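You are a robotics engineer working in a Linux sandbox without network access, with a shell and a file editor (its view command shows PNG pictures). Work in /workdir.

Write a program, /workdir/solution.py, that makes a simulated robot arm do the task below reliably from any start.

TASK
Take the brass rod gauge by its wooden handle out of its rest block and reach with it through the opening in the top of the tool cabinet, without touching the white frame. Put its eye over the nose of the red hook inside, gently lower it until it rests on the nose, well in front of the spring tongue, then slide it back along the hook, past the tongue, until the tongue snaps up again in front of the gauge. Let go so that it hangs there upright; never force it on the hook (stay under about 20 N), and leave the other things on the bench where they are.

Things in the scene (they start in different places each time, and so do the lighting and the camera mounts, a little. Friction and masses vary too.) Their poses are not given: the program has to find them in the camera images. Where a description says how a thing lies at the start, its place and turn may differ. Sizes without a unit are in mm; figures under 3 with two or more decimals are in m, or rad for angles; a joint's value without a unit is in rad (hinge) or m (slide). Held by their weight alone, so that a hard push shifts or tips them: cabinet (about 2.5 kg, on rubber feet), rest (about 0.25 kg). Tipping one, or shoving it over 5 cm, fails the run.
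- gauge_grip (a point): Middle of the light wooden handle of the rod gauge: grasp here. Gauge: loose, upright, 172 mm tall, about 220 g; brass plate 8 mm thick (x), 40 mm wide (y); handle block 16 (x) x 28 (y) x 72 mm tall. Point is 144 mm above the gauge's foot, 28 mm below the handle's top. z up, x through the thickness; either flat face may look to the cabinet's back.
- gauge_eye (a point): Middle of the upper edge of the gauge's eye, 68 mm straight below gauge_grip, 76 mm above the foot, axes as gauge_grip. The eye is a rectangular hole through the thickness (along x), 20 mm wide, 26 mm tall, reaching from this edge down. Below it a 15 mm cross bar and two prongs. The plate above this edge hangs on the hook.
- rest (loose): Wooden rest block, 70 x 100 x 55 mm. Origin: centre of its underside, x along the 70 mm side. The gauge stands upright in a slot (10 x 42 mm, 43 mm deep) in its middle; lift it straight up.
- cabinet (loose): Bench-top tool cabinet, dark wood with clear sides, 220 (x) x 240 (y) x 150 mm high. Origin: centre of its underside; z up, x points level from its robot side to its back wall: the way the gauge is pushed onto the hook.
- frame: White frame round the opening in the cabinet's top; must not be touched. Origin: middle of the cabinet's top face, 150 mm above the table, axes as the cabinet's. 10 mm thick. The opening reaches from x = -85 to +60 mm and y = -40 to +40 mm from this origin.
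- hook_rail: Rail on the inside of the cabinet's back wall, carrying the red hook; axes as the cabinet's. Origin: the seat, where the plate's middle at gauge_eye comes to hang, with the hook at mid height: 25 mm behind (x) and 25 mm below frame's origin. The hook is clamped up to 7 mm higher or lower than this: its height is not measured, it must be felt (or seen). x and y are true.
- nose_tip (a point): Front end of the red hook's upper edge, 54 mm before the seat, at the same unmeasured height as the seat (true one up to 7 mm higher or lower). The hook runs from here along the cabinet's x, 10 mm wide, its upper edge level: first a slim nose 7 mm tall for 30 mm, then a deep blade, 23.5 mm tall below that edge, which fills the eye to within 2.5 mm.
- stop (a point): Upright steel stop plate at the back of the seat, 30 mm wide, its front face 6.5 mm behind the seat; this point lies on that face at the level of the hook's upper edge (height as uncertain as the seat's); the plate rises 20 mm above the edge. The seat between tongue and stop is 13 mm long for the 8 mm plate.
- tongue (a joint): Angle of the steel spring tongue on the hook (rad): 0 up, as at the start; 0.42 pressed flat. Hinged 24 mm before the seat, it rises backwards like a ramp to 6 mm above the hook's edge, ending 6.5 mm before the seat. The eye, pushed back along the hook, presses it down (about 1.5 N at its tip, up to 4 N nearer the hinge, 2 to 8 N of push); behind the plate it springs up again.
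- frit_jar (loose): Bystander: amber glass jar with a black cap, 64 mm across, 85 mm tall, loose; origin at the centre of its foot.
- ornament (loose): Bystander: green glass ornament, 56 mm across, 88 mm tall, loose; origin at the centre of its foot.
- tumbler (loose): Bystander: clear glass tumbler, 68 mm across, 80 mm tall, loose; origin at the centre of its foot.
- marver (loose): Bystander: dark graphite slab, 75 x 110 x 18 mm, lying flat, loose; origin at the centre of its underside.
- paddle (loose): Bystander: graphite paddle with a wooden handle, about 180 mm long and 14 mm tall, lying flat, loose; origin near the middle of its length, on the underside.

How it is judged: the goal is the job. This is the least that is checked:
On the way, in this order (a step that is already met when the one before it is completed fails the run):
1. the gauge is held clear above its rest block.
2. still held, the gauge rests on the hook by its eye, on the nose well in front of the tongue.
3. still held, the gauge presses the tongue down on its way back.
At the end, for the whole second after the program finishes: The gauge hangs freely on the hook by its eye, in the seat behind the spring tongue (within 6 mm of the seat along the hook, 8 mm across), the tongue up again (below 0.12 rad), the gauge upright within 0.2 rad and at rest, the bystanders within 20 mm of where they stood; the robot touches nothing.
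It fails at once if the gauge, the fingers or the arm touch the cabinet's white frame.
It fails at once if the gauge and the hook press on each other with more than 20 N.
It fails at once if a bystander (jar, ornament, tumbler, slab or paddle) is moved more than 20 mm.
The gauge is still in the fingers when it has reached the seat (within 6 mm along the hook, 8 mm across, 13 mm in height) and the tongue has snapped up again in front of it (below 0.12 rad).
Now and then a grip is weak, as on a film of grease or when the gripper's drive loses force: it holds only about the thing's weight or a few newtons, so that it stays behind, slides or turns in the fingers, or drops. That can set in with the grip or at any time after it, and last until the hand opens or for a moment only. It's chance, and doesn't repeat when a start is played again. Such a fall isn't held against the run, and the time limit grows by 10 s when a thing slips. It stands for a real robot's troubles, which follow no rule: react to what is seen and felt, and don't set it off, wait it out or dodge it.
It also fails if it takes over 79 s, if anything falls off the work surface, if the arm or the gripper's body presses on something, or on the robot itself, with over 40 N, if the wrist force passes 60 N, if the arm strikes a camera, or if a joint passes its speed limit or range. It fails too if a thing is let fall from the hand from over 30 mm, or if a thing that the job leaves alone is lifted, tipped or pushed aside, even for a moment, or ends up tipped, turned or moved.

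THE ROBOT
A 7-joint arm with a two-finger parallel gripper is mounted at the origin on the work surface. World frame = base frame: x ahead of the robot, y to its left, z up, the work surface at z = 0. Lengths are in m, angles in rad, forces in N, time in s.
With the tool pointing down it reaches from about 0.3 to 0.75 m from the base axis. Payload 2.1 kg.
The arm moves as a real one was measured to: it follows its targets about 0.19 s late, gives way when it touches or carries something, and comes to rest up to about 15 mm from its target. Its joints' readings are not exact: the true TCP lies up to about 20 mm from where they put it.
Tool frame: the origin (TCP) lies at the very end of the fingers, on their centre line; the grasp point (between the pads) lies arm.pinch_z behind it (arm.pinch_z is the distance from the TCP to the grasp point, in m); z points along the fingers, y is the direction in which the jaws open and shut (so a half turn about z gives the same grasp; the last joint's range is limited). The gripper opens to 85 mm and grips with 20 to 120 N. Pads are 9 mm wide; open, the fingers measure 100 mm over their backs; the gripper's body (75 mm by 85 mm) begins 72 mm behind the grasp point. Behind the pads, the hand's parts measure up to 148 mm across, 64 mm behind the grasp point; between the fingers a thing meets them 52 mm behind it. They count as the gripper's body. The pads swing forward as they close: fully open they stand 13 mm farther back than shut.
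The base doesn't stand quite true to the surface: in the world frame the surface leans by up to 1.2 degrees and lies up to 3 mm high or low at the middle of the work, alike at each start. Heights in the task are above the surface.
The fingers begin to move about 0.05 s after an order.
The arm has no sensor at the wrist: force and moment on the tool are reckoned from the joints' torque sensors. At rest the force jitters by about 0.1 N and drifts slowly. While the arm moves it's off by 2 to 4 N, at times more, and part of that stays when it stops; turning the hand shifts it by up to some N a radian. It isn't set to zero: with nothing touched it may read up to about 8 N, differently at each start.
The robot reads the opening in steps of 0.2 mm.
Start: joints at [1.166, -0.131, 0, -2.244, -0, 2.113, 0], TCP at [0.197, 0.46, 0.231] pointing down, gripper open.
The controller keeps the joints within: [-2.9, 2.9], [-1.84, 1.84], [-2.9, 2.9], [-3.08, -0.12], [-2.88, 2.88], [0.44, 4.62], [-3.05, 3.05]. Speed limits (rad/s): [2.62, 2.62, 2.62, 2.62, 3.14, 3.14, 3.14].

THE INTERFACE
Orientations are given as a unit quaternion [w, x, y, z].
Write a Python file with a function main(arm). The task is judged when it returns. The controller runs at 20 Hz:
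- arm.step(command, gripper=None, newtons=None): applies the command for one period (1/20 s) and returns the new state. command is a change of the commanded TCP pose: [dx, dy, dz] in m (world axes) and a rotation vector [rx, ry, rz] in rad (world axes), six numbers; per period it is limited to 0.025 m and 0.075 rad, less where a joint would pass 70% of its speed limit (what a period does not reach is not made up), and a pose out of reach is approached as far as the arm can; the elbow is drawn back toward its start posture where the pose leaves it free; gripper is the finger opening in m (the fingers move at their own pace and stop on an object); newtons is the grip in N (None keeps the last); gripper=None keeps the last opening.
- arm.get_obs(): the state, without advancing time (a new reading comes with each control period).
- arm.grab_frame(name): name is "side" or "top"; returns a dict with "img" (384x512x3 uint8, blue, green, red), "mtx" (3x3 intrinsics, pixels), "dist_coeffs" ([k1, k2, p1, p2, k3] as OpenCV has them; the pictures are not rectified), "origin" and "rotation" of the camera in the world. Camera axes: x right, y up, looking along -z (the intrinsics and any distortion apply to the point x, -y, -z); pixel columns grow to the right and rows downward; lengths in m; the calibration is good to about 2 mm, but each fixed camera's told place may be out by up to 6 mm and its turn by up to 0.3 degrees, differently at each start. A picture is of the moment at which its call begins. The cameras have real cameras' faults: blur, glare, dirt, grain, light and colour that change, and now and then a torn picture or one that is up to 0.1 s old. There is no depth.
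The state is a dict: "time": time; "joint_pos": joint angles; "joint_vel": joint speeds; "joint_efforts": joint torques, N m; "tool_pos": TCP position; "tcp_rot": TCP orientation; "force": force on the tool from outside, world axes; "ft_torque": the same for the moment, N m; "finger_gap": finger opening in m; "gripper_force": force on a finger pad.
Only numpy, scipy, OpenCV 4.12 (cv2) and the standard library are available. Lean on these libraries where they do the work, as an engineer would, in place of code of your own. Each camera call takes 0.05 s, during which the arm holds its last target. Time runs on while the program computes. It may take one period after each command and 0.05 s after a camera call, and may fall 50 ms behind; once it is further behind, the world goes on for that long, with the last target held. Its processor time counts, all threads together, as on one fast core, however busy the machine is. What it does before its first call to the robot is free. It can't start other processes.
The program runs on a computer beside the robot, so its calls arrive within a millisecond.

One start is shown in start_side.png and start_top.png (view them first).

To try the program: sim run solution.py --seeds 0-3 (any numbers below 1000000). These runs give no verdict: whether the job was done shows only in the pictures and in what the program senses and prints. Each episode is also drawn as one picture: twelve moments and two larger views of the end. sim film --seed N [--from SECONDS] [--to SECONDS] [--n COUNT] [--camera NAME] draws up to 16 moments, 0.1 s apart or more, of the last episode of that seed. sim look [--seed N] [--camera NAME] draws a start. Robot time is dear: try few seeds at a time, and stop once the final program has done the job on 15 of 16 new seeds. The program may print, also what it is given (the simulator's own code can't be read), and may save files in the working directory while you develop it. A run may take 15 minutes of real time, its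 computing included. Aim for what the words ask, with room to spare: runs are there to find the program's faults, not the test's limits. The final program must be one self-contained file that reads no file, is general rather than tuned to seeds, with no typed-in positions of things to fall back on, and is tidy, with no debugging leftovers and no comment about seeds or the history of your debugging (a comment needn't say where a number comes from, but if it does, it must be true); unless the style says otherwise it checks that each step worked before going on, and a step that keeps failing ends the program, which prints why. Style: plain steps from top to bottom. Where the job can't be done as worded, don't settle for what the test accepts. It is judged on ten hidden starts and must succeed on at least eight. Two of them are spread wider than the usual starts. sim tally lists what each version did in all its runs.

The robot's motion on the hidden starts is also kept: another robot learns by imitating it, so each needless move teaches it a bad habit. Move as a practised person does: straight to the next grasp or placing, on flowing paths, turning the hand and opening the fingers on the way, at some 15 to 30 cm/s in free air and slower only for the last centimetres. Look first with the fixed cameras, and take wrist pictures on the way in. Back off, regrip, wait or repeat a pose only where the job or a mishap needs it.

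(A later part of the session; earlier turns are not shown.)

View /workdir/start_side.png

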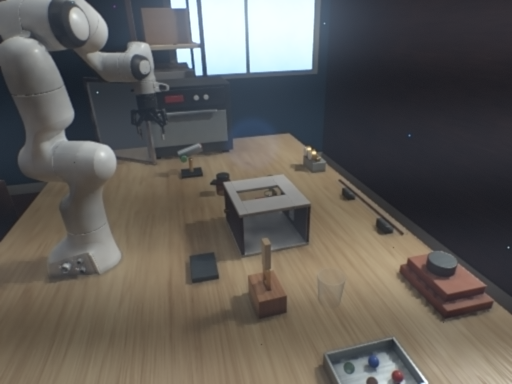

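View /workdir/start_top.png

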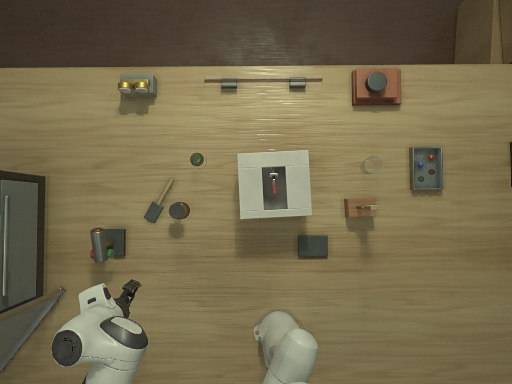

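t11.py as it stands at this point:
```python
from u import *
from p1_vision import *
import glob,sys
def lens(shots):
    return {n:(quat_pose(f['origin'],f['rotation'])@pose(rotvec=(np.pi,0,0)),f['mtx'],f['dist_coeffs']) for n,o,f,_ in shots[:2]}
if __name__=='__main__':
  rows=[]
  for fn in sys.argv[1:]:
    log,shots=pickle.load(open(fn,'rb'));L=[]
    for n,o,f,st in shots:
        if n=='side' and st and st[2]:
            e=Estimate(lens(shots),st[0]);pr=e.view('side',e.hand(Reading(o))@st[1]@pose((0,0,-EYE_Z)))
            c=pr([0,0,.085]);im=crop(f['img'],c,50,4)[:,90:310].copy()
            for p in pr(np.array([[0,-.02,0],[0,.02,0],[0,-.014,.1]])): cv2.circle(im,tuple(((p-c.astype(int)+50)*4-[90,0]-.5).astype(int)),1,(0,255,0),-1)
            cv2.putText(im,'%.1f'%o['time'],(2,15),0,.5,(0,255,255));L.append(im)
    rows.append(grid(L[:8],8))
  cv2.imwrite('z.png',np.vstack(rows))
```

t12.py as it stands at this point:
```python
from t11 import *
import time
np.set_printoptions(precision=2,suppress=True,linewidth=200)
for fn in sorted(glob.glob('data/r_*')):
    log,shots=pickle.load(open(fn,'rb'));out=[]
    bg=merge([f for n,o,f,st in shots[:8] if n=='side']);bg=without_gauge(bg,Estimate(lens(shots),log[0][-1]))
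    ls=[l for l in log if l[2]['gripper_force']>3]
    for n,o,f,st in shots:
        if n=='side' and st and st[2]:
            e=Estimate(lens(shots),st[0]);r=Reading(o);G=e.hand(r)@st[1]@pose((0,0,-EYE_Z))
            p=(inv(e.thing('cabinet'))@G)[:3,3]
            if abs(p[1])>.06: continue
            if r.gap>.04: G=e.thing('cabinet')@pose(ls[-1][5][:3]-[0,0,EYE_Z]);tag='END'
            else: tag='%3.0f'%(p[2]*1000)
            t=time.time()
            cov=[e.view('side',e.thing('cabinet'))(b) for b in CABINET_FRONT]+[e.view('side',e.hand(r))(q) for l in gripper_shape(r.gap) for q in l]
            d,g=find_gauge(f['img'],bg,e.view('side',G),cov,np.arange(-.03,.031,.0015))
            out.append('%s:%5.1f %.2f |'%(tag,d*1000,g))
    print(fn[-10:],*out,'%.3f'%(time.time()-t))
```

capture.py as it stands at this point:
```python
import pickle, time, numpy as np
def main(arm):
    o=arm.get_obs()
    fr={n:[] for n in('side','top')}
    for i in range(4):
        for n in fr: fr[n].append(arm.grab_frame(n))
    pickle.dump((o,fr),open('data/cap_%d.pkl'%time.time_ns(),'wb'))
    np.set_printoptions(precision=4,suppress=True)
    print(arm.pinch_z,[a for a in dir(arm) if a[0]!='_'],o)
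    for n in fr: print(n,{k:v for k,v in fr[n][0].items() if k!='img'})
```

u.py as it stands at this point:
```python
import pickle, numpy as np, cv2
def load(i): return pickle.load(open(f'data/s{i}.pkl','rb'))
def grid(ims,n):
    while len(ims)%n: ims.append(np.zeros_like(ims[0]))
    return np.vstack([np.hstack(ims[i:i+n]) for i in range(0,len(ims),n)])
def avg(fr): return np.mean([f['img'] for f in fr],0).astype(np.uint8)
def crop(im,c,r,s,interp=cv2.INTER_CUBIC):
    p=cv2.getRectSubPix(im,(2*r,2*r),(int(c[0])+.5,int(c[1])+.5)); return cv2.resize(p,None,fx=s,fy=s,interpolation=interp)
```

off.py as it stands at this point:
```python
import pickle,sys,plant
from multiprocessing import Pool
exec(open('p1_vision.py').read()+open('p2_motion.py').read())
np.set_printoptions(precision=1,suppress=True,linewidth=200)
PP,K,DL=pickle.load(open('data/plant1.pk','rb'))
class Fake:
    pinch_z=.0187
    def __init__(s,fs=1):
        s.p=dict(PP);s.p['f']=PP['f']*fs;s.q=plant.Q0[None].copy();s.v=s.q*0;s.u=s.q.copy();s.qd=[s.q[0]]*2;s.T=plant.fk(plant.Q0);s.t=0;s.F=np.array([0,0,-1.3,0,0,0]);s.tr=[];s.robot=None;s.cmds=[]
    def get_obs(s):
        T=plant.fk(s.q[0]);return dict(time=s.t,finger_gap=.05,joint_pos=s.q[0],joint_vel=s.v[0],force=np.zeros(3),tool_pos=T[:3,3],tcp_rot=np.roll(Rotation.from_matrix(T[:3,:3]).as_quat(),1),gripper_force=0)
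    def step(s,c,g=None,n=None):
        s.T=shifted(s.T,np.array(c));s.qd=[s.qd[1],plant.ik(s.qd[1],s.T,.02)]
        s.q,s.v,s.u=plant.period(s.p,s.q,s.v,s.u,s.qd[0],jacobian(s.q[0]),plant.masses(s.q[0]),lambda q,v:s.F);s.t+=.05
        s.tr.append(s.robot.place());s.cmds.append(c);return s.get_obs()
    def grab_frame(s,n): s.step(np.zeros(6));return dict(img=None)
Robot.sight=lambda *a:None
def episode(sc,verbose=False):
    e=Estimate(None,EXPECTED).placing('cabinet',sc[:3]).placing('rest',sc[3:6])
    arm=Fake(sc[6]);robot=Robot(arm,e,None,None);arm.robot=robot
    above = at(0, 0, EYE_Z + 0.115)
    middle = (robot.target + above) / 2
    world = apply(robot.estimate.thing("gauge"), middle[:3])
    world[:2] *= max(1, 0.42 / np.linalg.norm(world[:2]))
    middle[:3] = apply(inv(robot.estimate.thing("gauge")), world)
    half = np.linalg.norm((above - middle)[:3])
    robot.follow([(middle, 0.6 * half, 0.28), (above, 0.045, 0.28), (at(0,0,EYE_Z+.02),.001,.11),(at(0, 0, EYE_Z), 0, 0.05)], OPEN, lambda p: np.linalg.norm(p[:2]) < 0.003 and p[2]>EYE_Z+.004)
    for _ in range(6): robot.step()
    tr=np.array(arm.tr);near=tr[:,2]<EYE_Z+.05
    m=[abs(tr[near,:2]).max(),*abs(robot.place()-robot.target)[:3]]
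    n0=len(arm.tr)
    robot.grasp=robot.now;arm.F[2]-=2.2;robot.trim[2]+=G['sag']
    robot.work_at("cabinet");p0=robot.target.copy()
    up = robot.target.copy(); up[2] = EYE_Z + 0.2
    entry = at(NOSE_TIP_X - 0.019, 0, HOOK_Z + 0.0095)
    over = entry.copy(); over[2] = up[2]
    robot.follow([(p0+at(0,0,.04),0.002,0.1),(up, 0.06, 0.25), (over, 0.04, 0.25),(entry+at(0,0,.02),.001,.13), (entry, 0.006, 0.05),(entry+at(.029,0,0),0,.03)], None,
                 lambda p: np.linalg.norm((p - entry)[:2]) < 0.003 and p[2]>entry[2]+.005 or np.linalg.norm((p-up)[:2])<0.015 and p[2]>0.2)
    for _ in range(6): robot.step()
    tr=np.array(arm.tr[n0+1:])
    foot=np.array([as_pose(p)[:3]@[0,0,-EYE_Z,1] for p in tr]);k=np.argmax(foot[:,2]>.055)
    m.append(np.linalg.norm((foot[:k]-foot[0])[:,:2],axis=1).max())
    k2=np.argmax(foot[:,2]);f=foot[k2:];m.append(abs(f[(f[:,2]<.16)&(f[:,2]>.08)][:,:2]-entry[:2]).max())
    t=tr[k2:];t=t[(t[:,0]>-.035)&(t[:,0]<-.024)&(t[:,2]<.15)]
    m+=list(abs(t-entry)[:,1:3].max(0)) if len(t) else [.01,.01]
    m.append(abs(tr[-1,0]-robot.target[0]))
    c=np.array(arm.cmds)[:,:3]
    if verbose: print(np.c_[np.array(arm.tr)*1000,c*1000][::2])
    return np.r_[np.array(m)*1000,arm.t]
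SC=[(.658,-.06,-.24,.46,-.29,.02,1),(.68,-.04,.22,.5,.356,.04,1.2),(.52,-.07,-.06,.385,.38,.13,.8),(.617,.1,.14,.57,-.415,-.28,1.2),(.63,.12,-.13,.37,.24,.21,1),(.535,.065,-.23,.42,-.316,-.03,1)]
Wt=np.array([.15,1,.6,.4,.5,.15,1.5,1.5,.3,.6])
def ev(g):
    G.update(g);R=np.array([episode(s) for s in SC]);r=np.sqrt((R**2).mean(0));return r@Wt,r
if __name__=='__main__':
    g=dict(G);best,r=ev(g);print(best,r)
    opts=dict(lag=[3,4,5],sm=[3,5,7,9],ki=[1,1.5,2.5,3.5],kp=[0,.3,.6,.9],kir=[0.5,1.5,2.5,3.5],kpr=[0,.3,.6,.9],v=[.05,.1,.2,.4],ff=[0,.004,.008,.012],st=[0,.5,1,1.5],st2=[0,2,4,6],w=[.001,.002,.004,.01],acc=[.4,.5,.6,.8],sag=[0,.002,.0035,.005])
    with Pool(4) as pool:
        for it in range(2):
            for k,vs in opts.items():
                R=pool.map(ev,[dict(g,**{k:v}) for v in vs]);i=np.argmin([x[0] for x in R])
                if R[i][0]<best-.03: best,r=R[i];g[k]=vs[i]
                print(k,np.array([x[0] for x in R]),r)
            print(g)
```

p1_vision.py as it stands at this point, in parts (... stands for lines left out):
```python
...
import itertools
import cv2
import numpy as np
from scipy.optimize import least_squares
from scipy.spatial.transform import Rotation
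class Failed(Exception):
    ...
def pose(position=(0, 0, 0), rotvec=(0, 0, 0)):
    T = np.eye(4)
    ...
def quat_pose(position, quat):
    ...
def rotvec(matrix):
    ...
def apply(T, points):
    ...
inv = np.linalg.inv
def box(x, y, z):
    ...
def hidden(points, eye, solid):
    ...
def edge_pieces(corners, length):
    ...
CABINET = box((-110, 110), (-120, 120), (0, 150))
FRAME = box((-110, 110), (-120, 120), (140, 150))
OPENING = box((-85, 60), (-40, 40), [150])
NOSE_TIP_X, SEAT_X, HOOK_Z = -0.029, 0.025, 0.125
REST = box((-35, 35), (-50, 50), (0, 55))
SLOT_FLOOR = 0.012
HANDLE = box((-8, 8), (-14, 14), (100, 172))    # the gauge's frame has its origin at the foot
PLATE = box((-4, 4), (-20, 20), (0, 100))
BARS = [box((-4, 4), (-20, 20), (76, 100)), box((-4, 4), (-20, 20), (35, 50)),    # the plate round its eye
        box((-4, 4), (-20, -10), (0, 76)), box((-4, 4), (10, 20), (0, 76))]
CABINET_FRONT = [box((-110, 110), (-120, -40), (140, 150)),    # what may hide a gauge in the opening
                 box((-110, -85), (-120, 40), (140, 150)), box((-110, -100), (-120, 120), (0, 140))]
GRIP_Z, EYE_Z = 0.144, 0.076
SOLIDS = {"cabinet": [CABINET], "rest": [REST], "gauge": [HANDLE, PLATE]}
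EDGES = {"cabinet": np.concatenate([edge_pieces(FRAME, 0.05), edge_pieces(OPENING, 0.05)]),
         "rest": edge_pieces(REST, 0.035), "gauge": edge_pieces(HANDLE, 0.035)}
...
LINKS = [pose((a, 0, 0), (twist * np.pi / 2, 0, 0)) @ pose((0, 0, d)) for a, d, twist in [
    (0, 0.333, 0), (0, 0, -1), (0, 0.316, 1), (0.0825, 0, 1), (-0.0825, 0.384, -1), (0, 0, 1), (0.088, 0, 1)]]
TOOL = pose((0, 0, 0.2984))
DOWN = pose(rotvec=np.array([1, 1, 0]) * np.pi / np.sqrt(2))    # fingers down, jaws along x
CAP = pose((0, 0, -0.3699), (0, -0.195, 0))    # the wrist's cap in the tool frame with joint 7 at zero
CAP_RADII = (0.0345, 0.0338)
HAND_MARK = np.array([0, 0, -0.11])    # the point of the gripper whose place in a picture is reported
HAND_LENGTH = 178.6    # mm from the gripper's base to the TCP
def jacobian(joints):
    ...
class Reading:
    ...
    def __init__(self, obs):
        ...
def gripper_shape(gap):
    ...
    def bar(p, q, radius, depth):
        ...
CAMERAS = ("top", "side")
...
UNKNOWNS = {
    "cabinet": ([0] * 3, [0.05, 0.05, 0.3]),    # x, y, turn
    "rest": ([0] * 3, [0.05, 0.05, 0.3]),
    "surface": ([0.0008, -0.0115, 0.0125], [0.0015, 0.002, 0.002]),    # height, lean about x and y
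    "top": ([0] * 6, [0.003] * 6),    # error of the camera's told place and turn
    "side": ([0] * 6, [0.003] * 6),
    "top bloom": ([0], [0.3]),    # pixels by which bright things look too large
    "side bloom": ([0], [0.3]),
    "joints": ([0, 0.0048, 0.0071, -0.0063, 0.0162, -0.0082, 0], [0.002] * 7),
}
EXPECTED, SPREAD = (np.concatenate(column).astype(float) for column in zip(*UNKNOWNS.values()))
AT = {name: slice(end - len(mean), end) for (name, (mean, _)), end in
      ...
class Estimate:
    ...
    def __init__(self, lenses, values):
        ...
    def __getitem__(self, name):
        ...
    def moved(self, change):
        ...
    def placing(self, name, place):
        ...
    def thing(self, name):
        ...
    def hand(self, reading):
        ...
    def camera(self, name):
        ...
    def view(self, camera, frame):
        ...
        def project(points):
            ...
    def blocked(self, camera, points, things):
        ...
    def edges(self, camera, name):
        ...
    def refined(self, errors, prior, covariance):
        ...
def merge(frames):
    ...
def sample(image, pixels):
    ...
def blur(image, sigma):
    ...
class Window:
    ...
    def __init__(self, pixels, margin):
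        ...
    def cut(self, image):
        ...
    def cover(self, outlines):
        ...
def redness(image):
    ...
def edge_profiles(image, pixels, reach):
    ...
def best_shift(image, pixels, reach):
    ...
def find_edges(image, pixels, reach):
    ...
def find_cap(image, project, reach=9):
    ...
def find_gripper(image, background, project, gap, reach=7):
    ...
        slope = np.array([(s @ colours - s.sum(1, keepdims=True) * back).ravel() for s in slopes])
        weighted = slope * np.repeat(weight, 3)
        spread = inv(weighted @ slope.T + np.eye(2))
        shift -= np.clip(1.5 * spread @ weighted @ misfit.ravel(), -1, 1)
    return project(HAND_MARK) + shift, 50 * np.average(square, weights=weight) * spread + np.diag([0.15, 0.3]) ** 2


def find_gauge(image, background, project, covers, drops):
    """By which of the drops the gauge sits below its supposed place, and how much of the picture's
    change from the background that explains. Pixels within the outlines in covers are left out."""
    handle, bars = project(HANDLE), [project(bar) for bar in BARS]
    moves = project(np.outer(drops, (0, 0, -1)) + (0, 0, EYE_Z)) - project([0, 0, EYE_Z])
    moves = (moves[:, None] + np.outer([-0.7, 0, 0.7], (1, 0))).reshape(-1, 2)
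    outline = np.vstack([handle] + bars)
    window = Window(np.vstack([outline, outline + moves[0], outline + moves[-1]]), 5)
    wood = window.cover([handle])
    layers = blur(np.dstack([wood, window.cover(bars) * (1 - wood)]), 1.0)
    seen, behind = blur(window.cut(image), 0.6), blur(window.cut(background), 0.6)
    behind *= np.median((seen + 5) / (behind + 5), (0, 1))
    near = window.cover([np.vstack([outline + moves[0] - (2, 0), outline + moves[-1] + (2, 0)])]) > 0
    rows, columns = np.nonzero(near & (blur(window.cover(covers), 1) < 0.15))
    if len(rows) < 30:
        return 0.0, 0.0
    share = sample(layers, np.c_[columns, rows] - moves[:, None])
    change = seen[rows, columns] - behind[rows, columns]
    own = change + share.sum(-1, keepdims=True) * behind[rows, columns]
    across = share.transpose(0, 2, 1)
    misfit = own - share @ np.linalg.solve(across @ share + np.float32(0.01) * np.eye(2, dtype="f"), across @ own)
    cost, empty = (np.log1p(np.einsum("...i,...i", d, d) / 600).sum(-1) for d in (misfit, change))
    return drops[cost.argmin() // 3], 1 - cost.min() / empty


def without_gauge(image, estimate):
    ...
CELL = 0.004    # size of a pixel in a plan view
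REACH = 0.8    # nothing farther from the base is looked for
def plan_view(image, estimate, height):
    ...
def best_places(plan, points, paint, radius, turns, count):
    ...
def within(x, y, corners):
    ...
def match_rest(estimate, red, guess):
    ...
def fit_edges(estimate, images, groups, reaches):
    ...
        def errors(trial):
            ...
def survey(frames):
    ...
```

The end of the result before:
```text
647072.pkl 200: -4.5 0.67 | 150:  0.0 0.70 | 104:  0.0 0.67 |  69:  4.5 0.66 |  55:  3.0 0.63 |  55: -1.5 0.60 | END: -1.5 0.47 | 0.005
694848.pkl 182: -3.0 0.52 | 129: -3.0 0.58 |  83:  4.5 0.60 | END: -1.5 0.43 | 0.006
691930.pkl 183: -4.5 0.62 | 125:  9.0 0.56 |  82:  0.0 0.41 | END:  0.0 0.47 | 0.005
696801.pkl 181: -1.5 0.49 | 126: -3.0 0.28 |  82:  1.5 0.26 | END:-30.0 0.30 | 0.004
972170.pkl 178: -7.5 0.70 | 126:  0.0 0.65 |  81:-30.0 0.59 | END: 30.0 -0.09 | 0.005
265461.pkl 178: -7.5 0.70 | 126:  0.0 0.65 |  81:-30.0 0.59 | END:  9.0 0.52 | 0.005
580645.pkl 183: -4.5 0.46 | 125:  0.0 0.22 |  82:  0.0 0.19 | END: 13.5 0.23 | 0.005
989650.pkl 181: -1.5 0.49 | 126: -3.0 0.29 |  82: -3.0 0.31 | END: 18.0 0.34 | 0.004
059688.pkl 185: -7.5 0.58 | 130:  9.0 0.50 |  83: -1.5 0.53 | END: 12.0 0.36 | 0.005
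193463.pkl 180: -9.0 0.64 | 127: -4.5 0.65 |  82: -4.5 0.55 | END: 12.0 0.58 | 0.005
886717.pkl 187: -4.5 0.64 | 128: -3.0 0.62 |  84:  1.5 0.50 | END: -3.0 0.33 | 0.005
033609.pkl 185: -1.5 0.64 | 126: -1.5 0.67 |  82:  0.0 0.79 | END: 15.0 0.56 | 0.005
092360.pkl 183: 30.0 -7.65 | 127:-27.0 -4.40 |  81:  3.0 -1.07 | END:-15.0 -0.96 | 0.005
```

```bash
cd /workdir; cat > t13.py <<'E'
from t11 import *
L=[]
for fn in [f for f in sorted(glob.glob('data/r_*')) if f[-10:-4] in('647072','694848','265461','059688','193463','033609')]:
    log,shots=pickle.load(open(fn,'rb'));k=0
    ls=[l for l in log if l[2]['gripper_force']>3]
    for n,o,f,st in shots:
        if n=='side' and st and st[2]:
            e=Estimate(lens(shots),st[0]);r=Reading(o);G=e.hand(r)@st[1]@pose((0,0,-EYE_Z))
            p=(inv(e.thing('cabinet'))@G)[:3,3]
            if abs(p[1])>.06: continue
            if r.gap>.04: G=e.thing('cabinet')@pose(ls[-1][5][:3]-[0,0,EYE_Z])
            elif k: continue
            k=1;pr=e.view('side',G);c=pr([0,0,.085]);im=crop(f['img'],c,38,9)[:,190:500].copy()
            for b in [HANDLE]+BARS:
                for q in pr(b): cv2.circle(im,tuple(((q-c.astype(int)+38-.0)*9-[190,0]-4.5+4).astype(int)),1,(0,255,0),-1)
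            L.append(im)
cv2.imwrite('z.png',grid(L,6))
E
python3 t13.py
```

View /workdir/z.png

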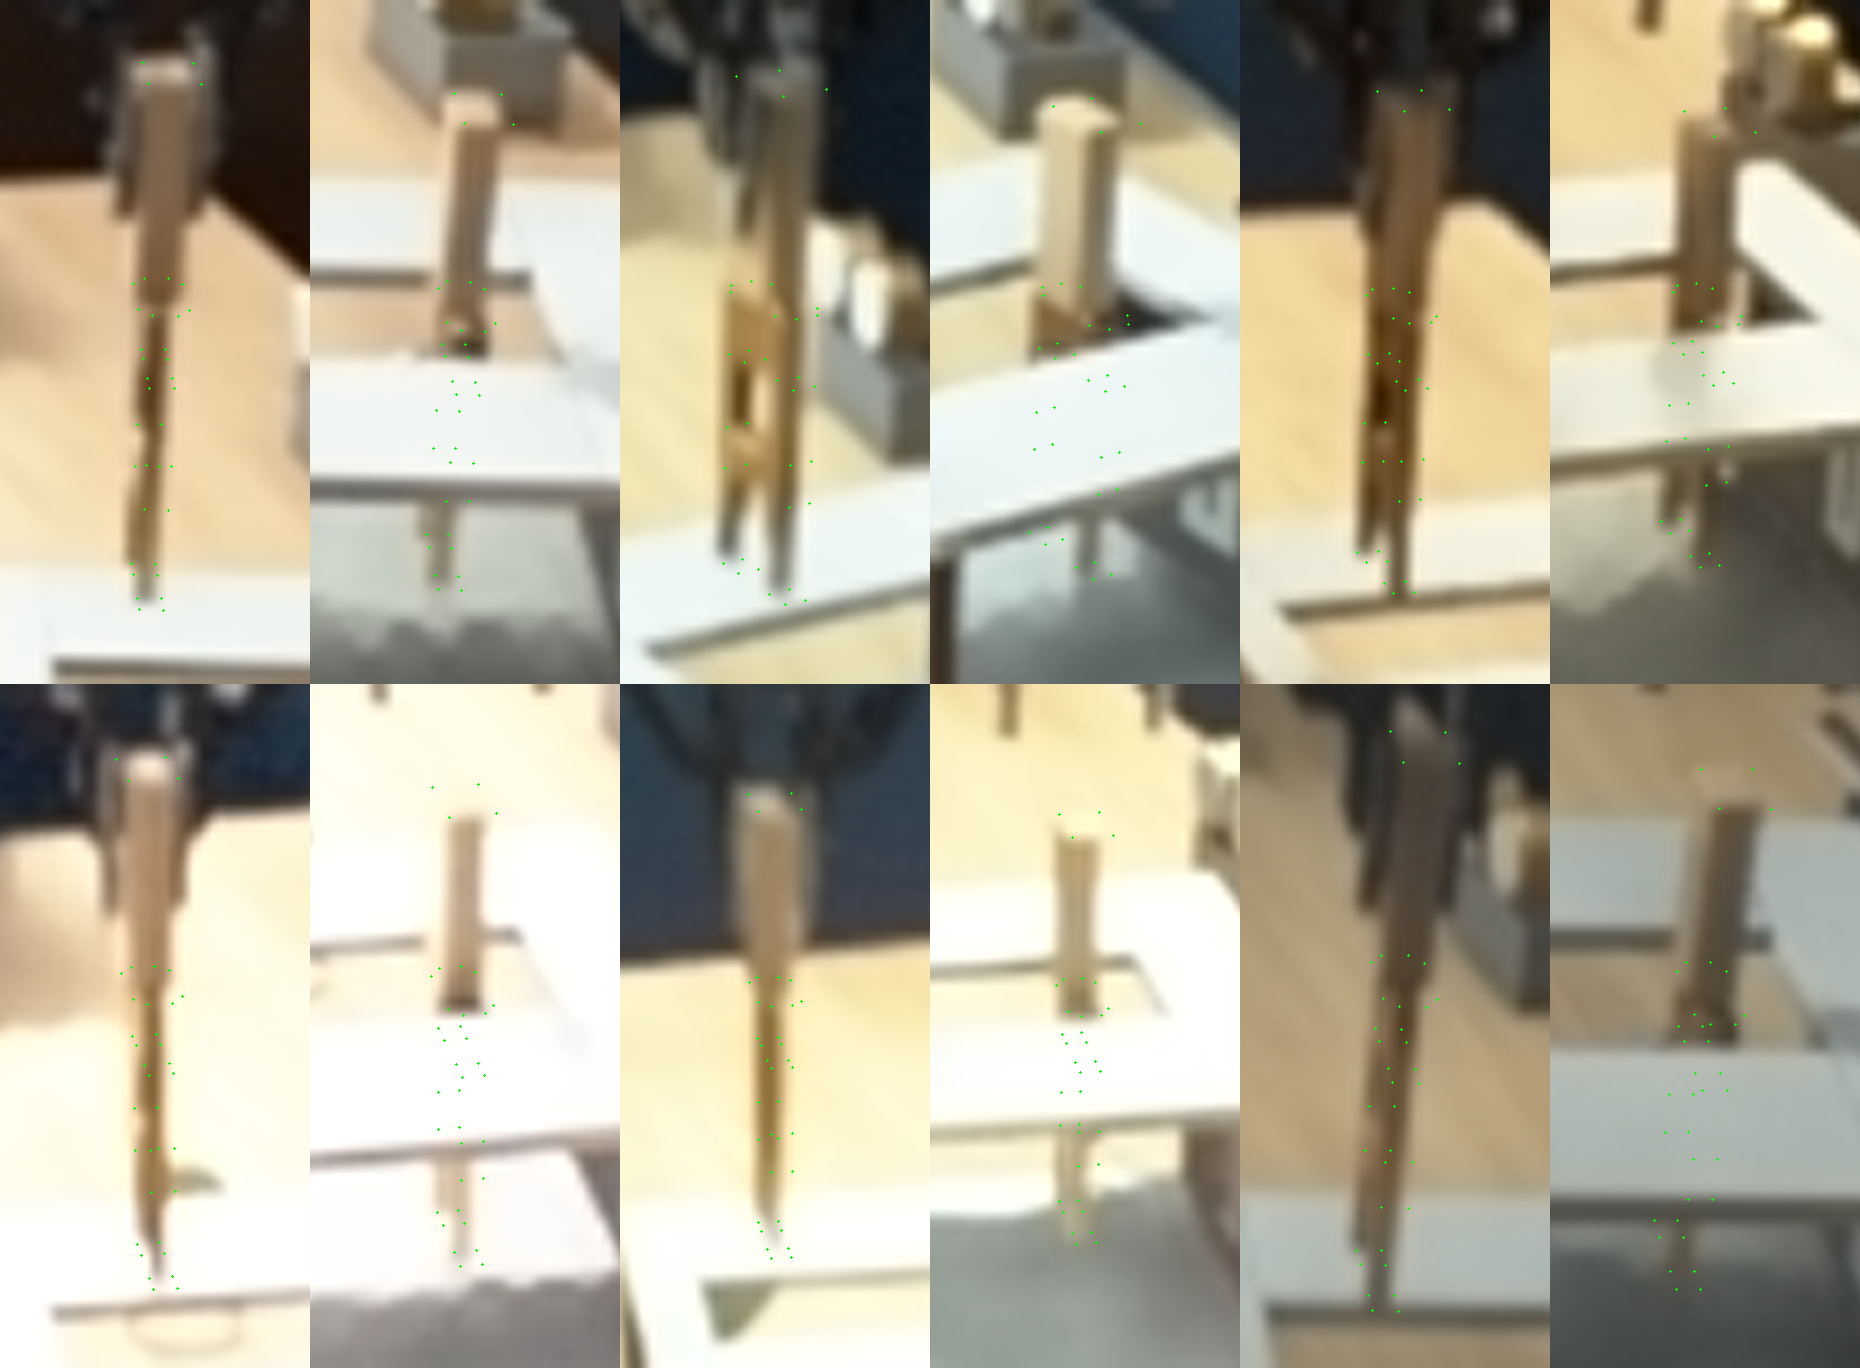

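```bash
cd /workdir; python3 - <<'E'
s=open('p1_vision.py').read()
s=s.replace('''    wood = window.cover([handle])
    layers = blur(np.dstack([wood, window.cover(bars) * (1 - wood)]), 1.0)
''','''    near_side = [0, 1, 4, 5]
    faces = [[handle[near_side]], [handle[1::2]], [handle], [bar[near_side] for bar in bars[:3]], bars]
    if X['top']==0: faces.pop(1)
    layers = np.diff(np.maximum.accumulate([window.cover(face) for face in faces]), axis=0, prepend=0)
    layers = blur(np.dstack(layers), X['b'])
''')
s=s.replace("    share = sample(layers, np.c_[columns, rows] - moves[:, None])","    share = np.dstack([sample(layers[...,k].copy(), np.c_[columns, rows] - moves[:, None]) for k in range(len(faces))])\n    seen,behind=255*(seen/255)**X['g'],255*(behind/255)**X['g']")
s=s.replace("np.eye(2, dtype=\"f\")","np.eye(len(faces), dtype=\"f\")").replace("/ 600)","/ X['c'])").replace("def find_gauge","X=dict(top=1,b=1.,g=1,c=600,m=0.15)\ndef find_gauge").replace("1) < 0.15))","1) < X['m']))")
open('p1_vision.py','w').write(s)
E
cat > t12.py <<'E'
from t11 import *
import time
np.set_printoptions(precision=1,suppress=True,linewidth=200)
D=[]
for fn in sorted(glob.glob('data/r_*')):
    if fn[-10:-4] in('092360','972170','696801'): continue
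    log,shots=pickle.load(open(fn,'rb'));out=[]
    bg=merge([f for n,o,f,st in shots[:8] if n=='side']);bg=without_gauge(bg,Estimate(lens(shots),log[0][-1]))
    ls=[l for l in log if l[2]['gripper_force']>3]
    for n,o,f,st in shots:
        if n=='side' and st and st[2]:
            e=Estimate(lens(shots),st[0]);r=Reading(o);G=e.hand(r)@st[1]@pose((0,0,-EYE_Z))
            p=(inv(e.thing('cabinet'))@G)[:3,3]
            if abs(p[1])>.06: continue
            if r.gap>.04: G=e.thing('cabinet')@pose(ls[-1][5][:3]-[0,0,EYE_Z]);tag=3
            else: tag=0 if p[2]>.16 else 1 if p[2]>.1 else 2
            cov=[e.view('side',e.thing('cabinet'))(b) for b in CABINET_FRONT]+[e.view('side',e.hand(r))(q) for l in gripper_shape(r.gap) for q in l]
            D.append((tag,f['img'],bg,e.view('side',G),cov))
for v in [{},dict(top=0),dict(g=2),dict(c=150),dict(c=3000),dict(b=1.3),dict(m=.6),dict(m=.6,b=1.3,c=200)]:
    X.update(dict(top=1,b=1.,g=1,c=600,m=0.15));X.update(v);t=time.time()
    R=np.array([(d[0],*find_gauge(*d[1:],np.arange(-.03,.031,.0015))) for d in D]);print(v,(time.time()-t)/len(D))
    for k in range(4): print('  ',k,R[R[:,0]==k,1]*1000,R[R[:,0]==k,2].min().round(2))
E
OMP_NUM_THREADS=1 python3 t12.py
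```

```text
{} 0.007542161054389421
   0 [  0.   -3.   -4.5  -4.5  -4.5  -1.5 -10.5 -12.   -4.5  -1.5] 0.51
   1 [  0.   -1.5  -1.5  15.    0.    1.5  -1.5   1.5  -3.   -3.  -12. ] 0.31
   2 [  3.    0.   -1.5   1.5  -3.  -30.  -13.5   1.5  -1.5  -4.5   1.5   1.5] 0.34
   3 [  1.5   0.   -3.    7.5 -15.   -6.    3.   13.5  -4.5   1.5] 0.38
{'top': 0} 0.0064609272535457165
   0 [  0.   -3.   -1.5  -4.5  -4.5  -1.5 -13.5  -9.   -4.5  -3. ] 0.51
   1 [  0.   -1.5  -1.5  15.    0.  -10.5  -1.5  -1.5  -9.   -3.  -12. ] 0.27
   2 [  1.5  -1.5   0.    1.5  -4.5 -30.  -13.5  -9.   -1.5  -4.5   1.5  -1.5] 0.33
   3 [  1.5  -1.5   0.   10.5 -15.   -1.5   3.    4.5  -1.5   1.5] 0.35
{'g': 2} 0.007491194924642873
   0 [  0.   -1.5  -4.5  -1.5  -3.    0.  -10.5 -12.   -3.    0. ] 0.43
   1 [  0.   -1.5  -1.5  16.5   0.    1.5   1.5   1.5  -3.   -3.  -12. ] 0.27
   2 [  3.    1.5   0.    1.5  -4.5  -1.5 -13.5   1.5  -1.5  -3.    0.    0. ] 0.31
   3 [  1.5   1.5  -1.5   4.5 -15.   -9.    3.   13.5  -4.5   0. ] 0.35
{'c': 150} 0.007671505905861078
   0 [  0.   -3.   -4.5  -7.5  -7.5  -1.5 -12.  -12.   -4.5  -1.5] 0.42
   1 [ 0.  -1.5 -1.5 15.   0.   1.5 -1.5  1.5 -3.  -3.   3. ] 0.27
   2 [  3.   -7.5  -1.5   1.5  -3.  -30.  -13.5  -1.5  -1.5  -4.5   1.5   1.5] 0.31
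   3 [  1.5   0.   -1.5   7.5 -12.   -3.    3.   13.5  -4.5   1.5] 0.31
{'c': 3000} 0.0075141995452171146
   0 [ -1.5  -3.   -4.5  -4.5  -4.5  -1.5 -10.5  -9.   -4.5  -1.5] 0.58
   1 [  0.   -1.5  -1.5  15.    0.    1.5   1.5   1.5  -3.   -3.  -12. ] 0.34
   2 [  3.    0.   -1.5   1.5  -4.5 -30.  -13.5   1.5  -1.5  -4.5   1.5   1.5] 0.38
   3 [  1.5   0.   -3.    3.  -15.   -6.    3.   13.5  -4.5   1.5] 0.46
{'b': 1.3} 0.0076491555502248365
   0 [ -1.5  -3.   -4.5  -4.5  -6.    0.  -12.  -12.   -4.5  -1.5] 0.48
   1 [  0.   -1.5  -1.5  15.   -3.    1.5   1.5   1.5  -3.   -3.  -12. ] 0.29
   2 [  3.   -7.5  -1.5   1.5  -4.5 -30.  -13.5   1.5  -1.5  -4.5   1.5   1.5] 0.33
   3 [  1.5   0.   -6.    7.5 -15.   -6.    3.   15.   -6.    1.5] 0.39
{'m': 0.6} 0.00903014249579851
   0 [  0.   -4.5  -4.5  -4.5  -7.5  -1.5 -10.5  -9.   -4.5  -1.5] 0.52
   1 [  0.   -1.5  -9.   12.    0.    1.5  -1.5   1.5  -6.   -4.5 -12. ] 0.31
   2 [  3.    0.    0.  -28.5  -3.    0.  -13.5   1.5  -3.   -4.5   0.   -4.5] 0.3
   3 [  1.5   0.   -1.5   9.  -15.   -6.    3.   13.5  -6.    1.5] 0.37
{'m': 0.6, 'b': 1.3, 'c': 200} 0.008633840915768645
   0 [ -1.5  -4.5  -7.5  -4.5 -10.5  -1.5 -12.   -9.   -4.5  -1.5] 0.43
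   1 [  0.   -1.5 -12.   15.   -1.5 -10.5   1.5   0.   -9.   -4.5 -12. ] 0.27
   2 [  3.   -7.5   0.  -28.5  -4.5   0.  -13.5   0.   -3.   -3.    0.   -1.5] 0.27
   3 [  1.5   1.5  -6.    9.  -15.   -6.    3.   15.   -9.    1.5] 0.31
```

```bash
cd /workdir; sim run capture.py --seeds 100-139 >/dev/null; i=16; for f in $(ls data/cap_* | sort); do mv $f data/s$i.pkl; i=$((i+1)); done
cat > t14.py <<'E'
from u import *
import p1_vision as V
from p1_vision import *
from multiprocessing import Pool
np.set_printoptions(precision=2,suppress=True,linewidth=200)
def one(i):
    fr=load(i)[1];C=[];mr=V.match_rest
    def spy(e,red,g):
        r=mr(e,red,g);C.append((e,r));return r
    V.match_rest=spy
    imgs,e,cov,lk,sh=survey(fr);V.match_rest=mr;S=[]
    for e0,(l,p) in C:
        _,_,s=fit_edges(e0.placing('rest',p),imgs,{("cabinet",): (0, 0), ("rest", "gauge"): (1, 2)}, (2, 1.5, 1.5))
        S.append([l,s.get('rest',0),s.get('gauge',0)])
    L=[]
    for cam in CAMERAS:
        c=e.view(cam,e.thing('rest'))([0,0,.08]); r=24 if cam=='top' else 48; s=96/r
        im=crop(imgs[cam].clip(0,255).astype(np.uint8),c,r,s)
        for n in ('rest','gauge'):
            for uv in e.edges(cam,n)[1]:
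                p=((uv-c.astype(int)+r-.5)*s-.5)
                cv2.line(im,tuple((p[1]*16).astype(int)),tuple((p[-2]*16).astype(int)),(0,255,0),1,cv2.LINE_AA,4)
        cv2.putText(im,str(i),(2,12),0,.45,(0,255,255));L.append(im)
    return '%d %s cam%.1f cab %.2f %s'%(i,e.values[:6],abs(e.values[9:21]).max()*1000,sh['cabinet'],' '.join(map(str,np.array(S)))),L
R=Pool(4).map(one,range(56))
for r in R: print(r[0])
cv2.imwrite('z.png',grid(sum([r[1] for r in R[16:]],[]),10))
E
OMP_NUM_THREADS=1 python3 t14.py
```

View /workdir/z.png

```text
0 [ 0.69 -0.04  0.22  0.51  0.36  0.04] cam3.5 cab 0.80 [0.89 0.89 0.82] [0.53 0.5  0.24] [0.52 0.56 0.25] [0.51 0.26 0.12]
1 [ 0.66 -0.06 -0.24  0.46 -0.29  0.02] cam2.6 cab 0.93 [0.8  0.9  0.88] [0.46 0.25 0.33] [0.5  0.34 0.33] [0.21 0.38 0.29]
2 [ 0.58  0.12 -0.21  0.45 -0.2   0.26] cam5.1 cab 0.95 [0.74 0.94 0.78] [0.61 0.54 0.38] [0.43 0.59 0.33] [0.54 0.35 0.09]
3 [ 0.65  0.05  0.04  0.39 -0.24  0.15] cam2.3 cab 0.89 [0.59 0.32 0.24] [0.61 0.47 0.27] [0.49 0.36 0.29] [0.85 0.91 0.67]
4 [ 0.58 -0.01 -0.2   0.46  0.41 -0.14] cam3.9 cab 0.96 [0.71 0.83 1.  ] [0.42 0.42 0.67] [0.59 0.53 0.37] [0.52 0.43 0.62]
5 [ 0.58 -0.02 -0.11  0.5  -0.34 -0.32] cam3.8 cab 0.90 [0.8  0.75 0.79] [0.47 0.53 0.43] [0.56 0.48 0.22] [0.44 0.31 0.46]
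6 [ 0.52 -0.07 -0.06  0.38  0.38  0.13] cam3.2 cab 0.99 [0.76 0.79 0.71] [0.4  0.49 0.39] [0.46 0.46 0.46] [0.46 0.35 0.21]
7 [ 0.63  0.12 -0.13  0.37  0.24  0.21] cam2.4 cab 0.93 [0.75 0.84 0.67] [0.42 0.4  0.28] [0.47 0.33 0.67] [0.47 0.29 0.27]
8 [ 0.62  0.1   0.14  0.57 -0.41 -0.28] cam3.7 cab 0.76 [0.82 0.77 0.83] [0.56 0.38 0.27] [0.53 0.48 0.28] [0.49 0.36 0.08]
9 [ 0.54  0.08  0.13  0.43  0.34 -0.32] cam3.6 cab 0.89 [0.57 0.95 0.88] [0.41 0.56 0.44] [0.35 0.56 0.48] [0.52 0.65 0.44]
10 [ 0.6   0.1  -0.23  0.38 -0.42  0.32] cam3.4 cab 0.85 [0.72 0.8  0.75] [0.54 0.36 0.41] [0.48 0.18 0.27] [0.51 0.33 0.15]
11 [ 0.66  0.06 -0.16  0.44  0.21  0.27] cam3.9 cab 0.93 [0.86 0.97 0.72] [0.51 0.36 0.25] [0.53 0.6  0.33] [0.46 0.56 0.44]
12 [ 0.66 -0.15 -0.18  0.5  -0.41 -0.05] cam3.6 cab 0.95 [0.85 0.89 0.88] [0.41 0.26 0.33] [0.4  0.57 0.24] [0.49 0.4  0.33]
13 [ 0.64 -0.05 -0.12  0.54 -0.32  0.28] cam2.5 cab 0.90 [0.77 0.97 0.92] [0.4  0.3  0.38] [0.32 0.5  0.54] [0.29 0.31 0.54]
14 [ 0.59  0.03  0.18  0.52  0.26 -0.02] cam2.4 cab 0.83 [0.74 1.   0.73] [0.54 0.31 0.38] [0.57 0.26 0.38] [0.59 0.24 0.33]
15 [ 0.54  0.06 -0.23  0.42 -0.32 -0.03] cam1.9 cab 0.91 [0.77 0.93 0.77] [0.54 0.5  0.22] [0.52 0.55 0.  ] [0.54 0.27 0.18]
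16 [ 0.62 -0.   -0.1   0.45  0.19  0.34] cam3.5 cab 0.83 [0.87 0.97 0.72] [0.52 0.27 0.18] [0.56 0.55 0.27] [0.49 0.97 0.67]
17 [ 0.64  0.09 -0.23  0.37  0.45  0.14] cam2.5 cab 0.97 [0.7  0.91 0.76] [0.55 0.5  0.29] [0.48 0.35 0.29] [0.44 0.42 0.32]
18 [ 0.64 -0.08  0.05  0.41  0.33  0.32] cam1.8 cab 0.76 [0.88 0.8  0.68] [0.52 0.4  0.18] [0.5  0.4  0.33] [0.56 0.43 0.21]
19 [0.61 0.01 0.18 0.44 0.29 0.14] cam5.0 cab 0.96 [0.72 0.44 0.17] [0.84 0.94 0.94] [0.42 0.44 0.48] [0.65 0.47 0.43]
20 [ 0.61  0.05 -0.19  0.42 -0.32  0.11] cam2.4 cab 0.88 [0.71 0.94 0.62] [0.67 0.43 0.13] [0.53 0.45 0.  ] [0.52 0.22 0.21]
21 [ 0.55 -0.01 -0.    0.45 -0.37  0.07] cam4.0 cab 0.88 [0.78 0.83 0.79] [0.32 0.52 0.33] [0.44 0.44 0.28] [0.37 0.36 0.38]
22 [ 0.64 -0.01 -0.02  0.47  0.39 -0.13] cam3.1 cab 0.92 [0.75 0.91 0.95] [0.48 0.44 0.33] [0.47 0.5  0.21] [0.43 0.38 0.64]
23 [ 0.58 -0.01  0.12  0.34 -0.28 -0.23] cam4.6 cab 0.92 [0.82 0.87 0.62] [0.46 0.62 0.22] [0.4  0.24 0.25] [0.36 0.36 0.24]
24 [ 0.65 -0.02 -0.08  0.49 -0.2  -0.05] cam3.8 cab 0.92 [0.79 0.89 0.74] [0.55 0.46 0.13] [0.35 0.34 0.61] [0.01 0.5  0.18]
25 [ 0.64  0.11  0.    0.44 -0.29 -0.27] cam4.6 cab 0.79 [0.64 0.88 0.79] [0.48 0.5  0.15] [0.51 0.31 0.29] [0.57 0.31 0.27]
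26 [ 0.56 -0.04 -0.08  0.45  0.23  0.03] cam4.0 cab 0.96 [0.84 0.8  0.94] [0.63 0.44 0.38] [0.56 0.4  0.36] [0.54 0.48 0.26]
27 [ 0.62 -0.02  0.07  0.51  0.23 -0.18] cam3.6 cab 0.74 [0.9  0.95 0.76] [0.57 0.29 0.21] [0.51 0.4  0.  ] [0.54 0.22 0.25]
28 [ 0.62 -0.01  0.06  0.39  0.29 -0.31] cam4.3 cab 0.86 [0.87 0.83 0.88] [0.51 0.35 0.25] [0.48 0.44 0.18] [0.49 0.52 0.28]
29 [ 0.66  0.   -0.24  0.55 -0.33 -0.14] cam3.3 cab 0.93 [0.8  0.91 0.88] [0.42 0.32 0.17] [0.41 0.38 0.13] [0.4  0.34 0.5 ]
30 [ 0.54 -0.04  0.1   0.32  0.32  0.28] cam3.9 cab 0.92 [0.78 0.82 0.73] [0.45 0.48 0.33] [0.55 0.44 0.12] [0.39 0.21 0.25]
31 [ 0.55 -0.04  0.16  0.47 -0.39 -0.19] cam1.9 cab 0.89 [0.82 0.78 0.75] [0.38 0.55 0.57] [0.32 0.47 0.29] [0.06 0.25 0.09]
32 [ 0.54  0.02  0.22  0.41 -0.29 -0.13] cam4.1 cab 0.87 [0.85 1.   0.96] [0.32 0.28 0.6 ] [0.29 0.3  0.43] [0.38 0.33 0.27]
33 [ 0.68 -0.09 -0.07  0.53  0.24 -0.22] cam2.9 cab 0.80 [0.84 1.   0.93] [0.4  0.27 0.28] [0.31 0.41 0.53] [0.43 0.45 0.23]
34 [ 0.53 -0.01 -0.14  0.45 -0.31 -0.04] cam3.2 cab 1.00 [0.83 0.87 0.92] [0.52 0.4  0.22] [0.5  0.75 0.22] [0.42 0.35 0.48]
35 [ 0.6   0.03 -0.18  0.46  0.32  0.05] cam2.6 cab 0.96 [0.92 0.91 0.75] [0.45 0.29 0.25] [0.52 0.33 0.17] [0.45 0.17 0.26]
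36 [0.66 0.03 0.08 0.39 0.2  0.34] cam3.4 cab 0.82 [0.86 0.91 0.78] [0.52 0.37 0.29] [0.44 0.53 0.57] [0.45 0.38 0.48]
37 [ 0.54  0.04  0.04  0.49 -0.24 -0.2 ] cam2.3 cab 0.92 [0.87 0.94 0.76] [0.38 0.58 0.2 ] [0.51 0.37 0.38] [0.51 0.29 0.56]
38 [ 0.64 -0.   -0.15  0.52  0.21  0.27] cam2.9 cab 0.92 [0.76 0.79 0.78] [0.23 0.32 0.17] [0.4  0.45 0.29] [0.46 0.29 0.44]
39 [ 0.57  0.02 -0.16  0.49 -0.39  0.22] cam4.2 cab 0.99 [0.59 0.94 0.83] [0.49 0.48 0.44] [0.45 0.38 0.11] [0.37 0.39 0.29]
40 [ 0.67  0.11  0.12  0.35  0.38 -0.04] cam3.6 cab 0.73 [0.89 0.93 0.71] [0.5  0.73 0.25] [0.47 0.31 0.25] [0.7  0.79 0.62]
41 [ 0.62 -0.04 -0.16  0.38  0.43 -0.11] cam3.0 cab 0.97 [0.77 0.81 0.86] [0.47 0.15 0.3 ] [0.52 0.59 0.74] [0.3  0.24 0.38]
42 [ 0.62  0.01  0.2   0.56 -0.27 -0.17] cam3.0 cab 0.90 [0.79 0.85 0.62] [0.   0.25 0.36] [0.05 0.   0.09] [0.11 0.26 0.42]
43 [0.52 0.04 0.24 0.35 0.4  0.03] cam2.3 cab 0.87 [0.8  0.88 0.67] [0.4  0.43 0.56] [0.41 0.33 0.33] [0.34 0.37 0.47]
44 [ 0.68  0.03 -0.05  0.51 -0.23  0.01] cam2.0 cab 0.85 [0.83 0.88 0.84] [0.37 0.3  0.46] [0.36 0.28 0.24] [0.54 0.35 0.31]
45 [ 0.52 -0.09 -0.05  0.33  0.41  0.15] cam2.3 cab 0.97 [0.72 0.94 0.86] [0.35 0.61 0.52] [0.46 0.44 0.33] [0.5  0.44 0.43]
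46 [ 0.64 -0.01  0.2   0.39 -0.19  0.3 ] cam2.6 cab 0.89 [0.81 0.91 0.89] [0.58 0.36 0.  ] [0.43 0.24 0.38] [0.42 0.22 0.13]
47 [ 0.63  0.02 -0.18  0.44 -0.23  0.09] cam2.0 cab 0.89 [0.82 0.94 0.67] [0.49 0.7  0.17] [0.49 0.27 0.35] [0.58 0.37 0.11]
48 [0.57 0.09 0.19 0.44 0.35 0.3 ] cam3.7 cab 0.90 [0.64 0.85 0.74] [0.58 0.49 0.17] [0.41 0.32 0.44] [0.39 0.47 0.39]
49 [ 0.69 -0.03  0.03  0.41  0.28  0.05] cam3.3 cab 0.83 [0.8  0.8  0.87] [0.48 0.5  0.62] [0.62 0.51 0.81] [0.33 0.44 0.33]
50 [ 0.61  0.06  0.14  0.53 -0.28 -0.19] cam2.2 cab 0.83 [0.79 0.88 0.75] [0.48 0.85 0.43] [0.37 0.36 0.43] [0.31 0.49 0.24]
51 [ 0.61 -0.14  0.24  0.49  0.36  0.24] cam3.7 cab 0.84 [0.69 0.91 0.71] [0.47 0.4  0.43] [0.46 0.37 0.33] [0.58 0.44 0.28]
52 [ 0.55  0.07 -0.06  0.39  0.39 -0.23] cam2.8 cab 0.97 [0.88 0.82 0.95] [0.48 0.25 0.21] [0.49 0.43 0.4 ] [0.43 0.14 0.11]
53 [ 0.64 -0.06  0.22  0.44  0.37 -0.3 ] cam2.6 cab 0.83 [0.86 0.85 0.8 ] [0.3  0.32 0.17] [0.34 0.44 0.29] [0.47 0.36 0.42]
54 [ 0.62  0.06  0.06  0.4   0.34 -0.3 ] cam2.3 cab 0.86 [0.82 0.86 0.75] [0.24 0.44 0.18] [0.37 0.62 0.11] [0.39 0.47 0.29]
55 [ 0.64  0.1  -0.21  0.35 -0.35  0.25] cam2.6 cab 0.99 [0.85 0.82 0.83] [0.39 0.39 0.29] [0.41 0.24 0.24] [0.   0.   0.44]
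```

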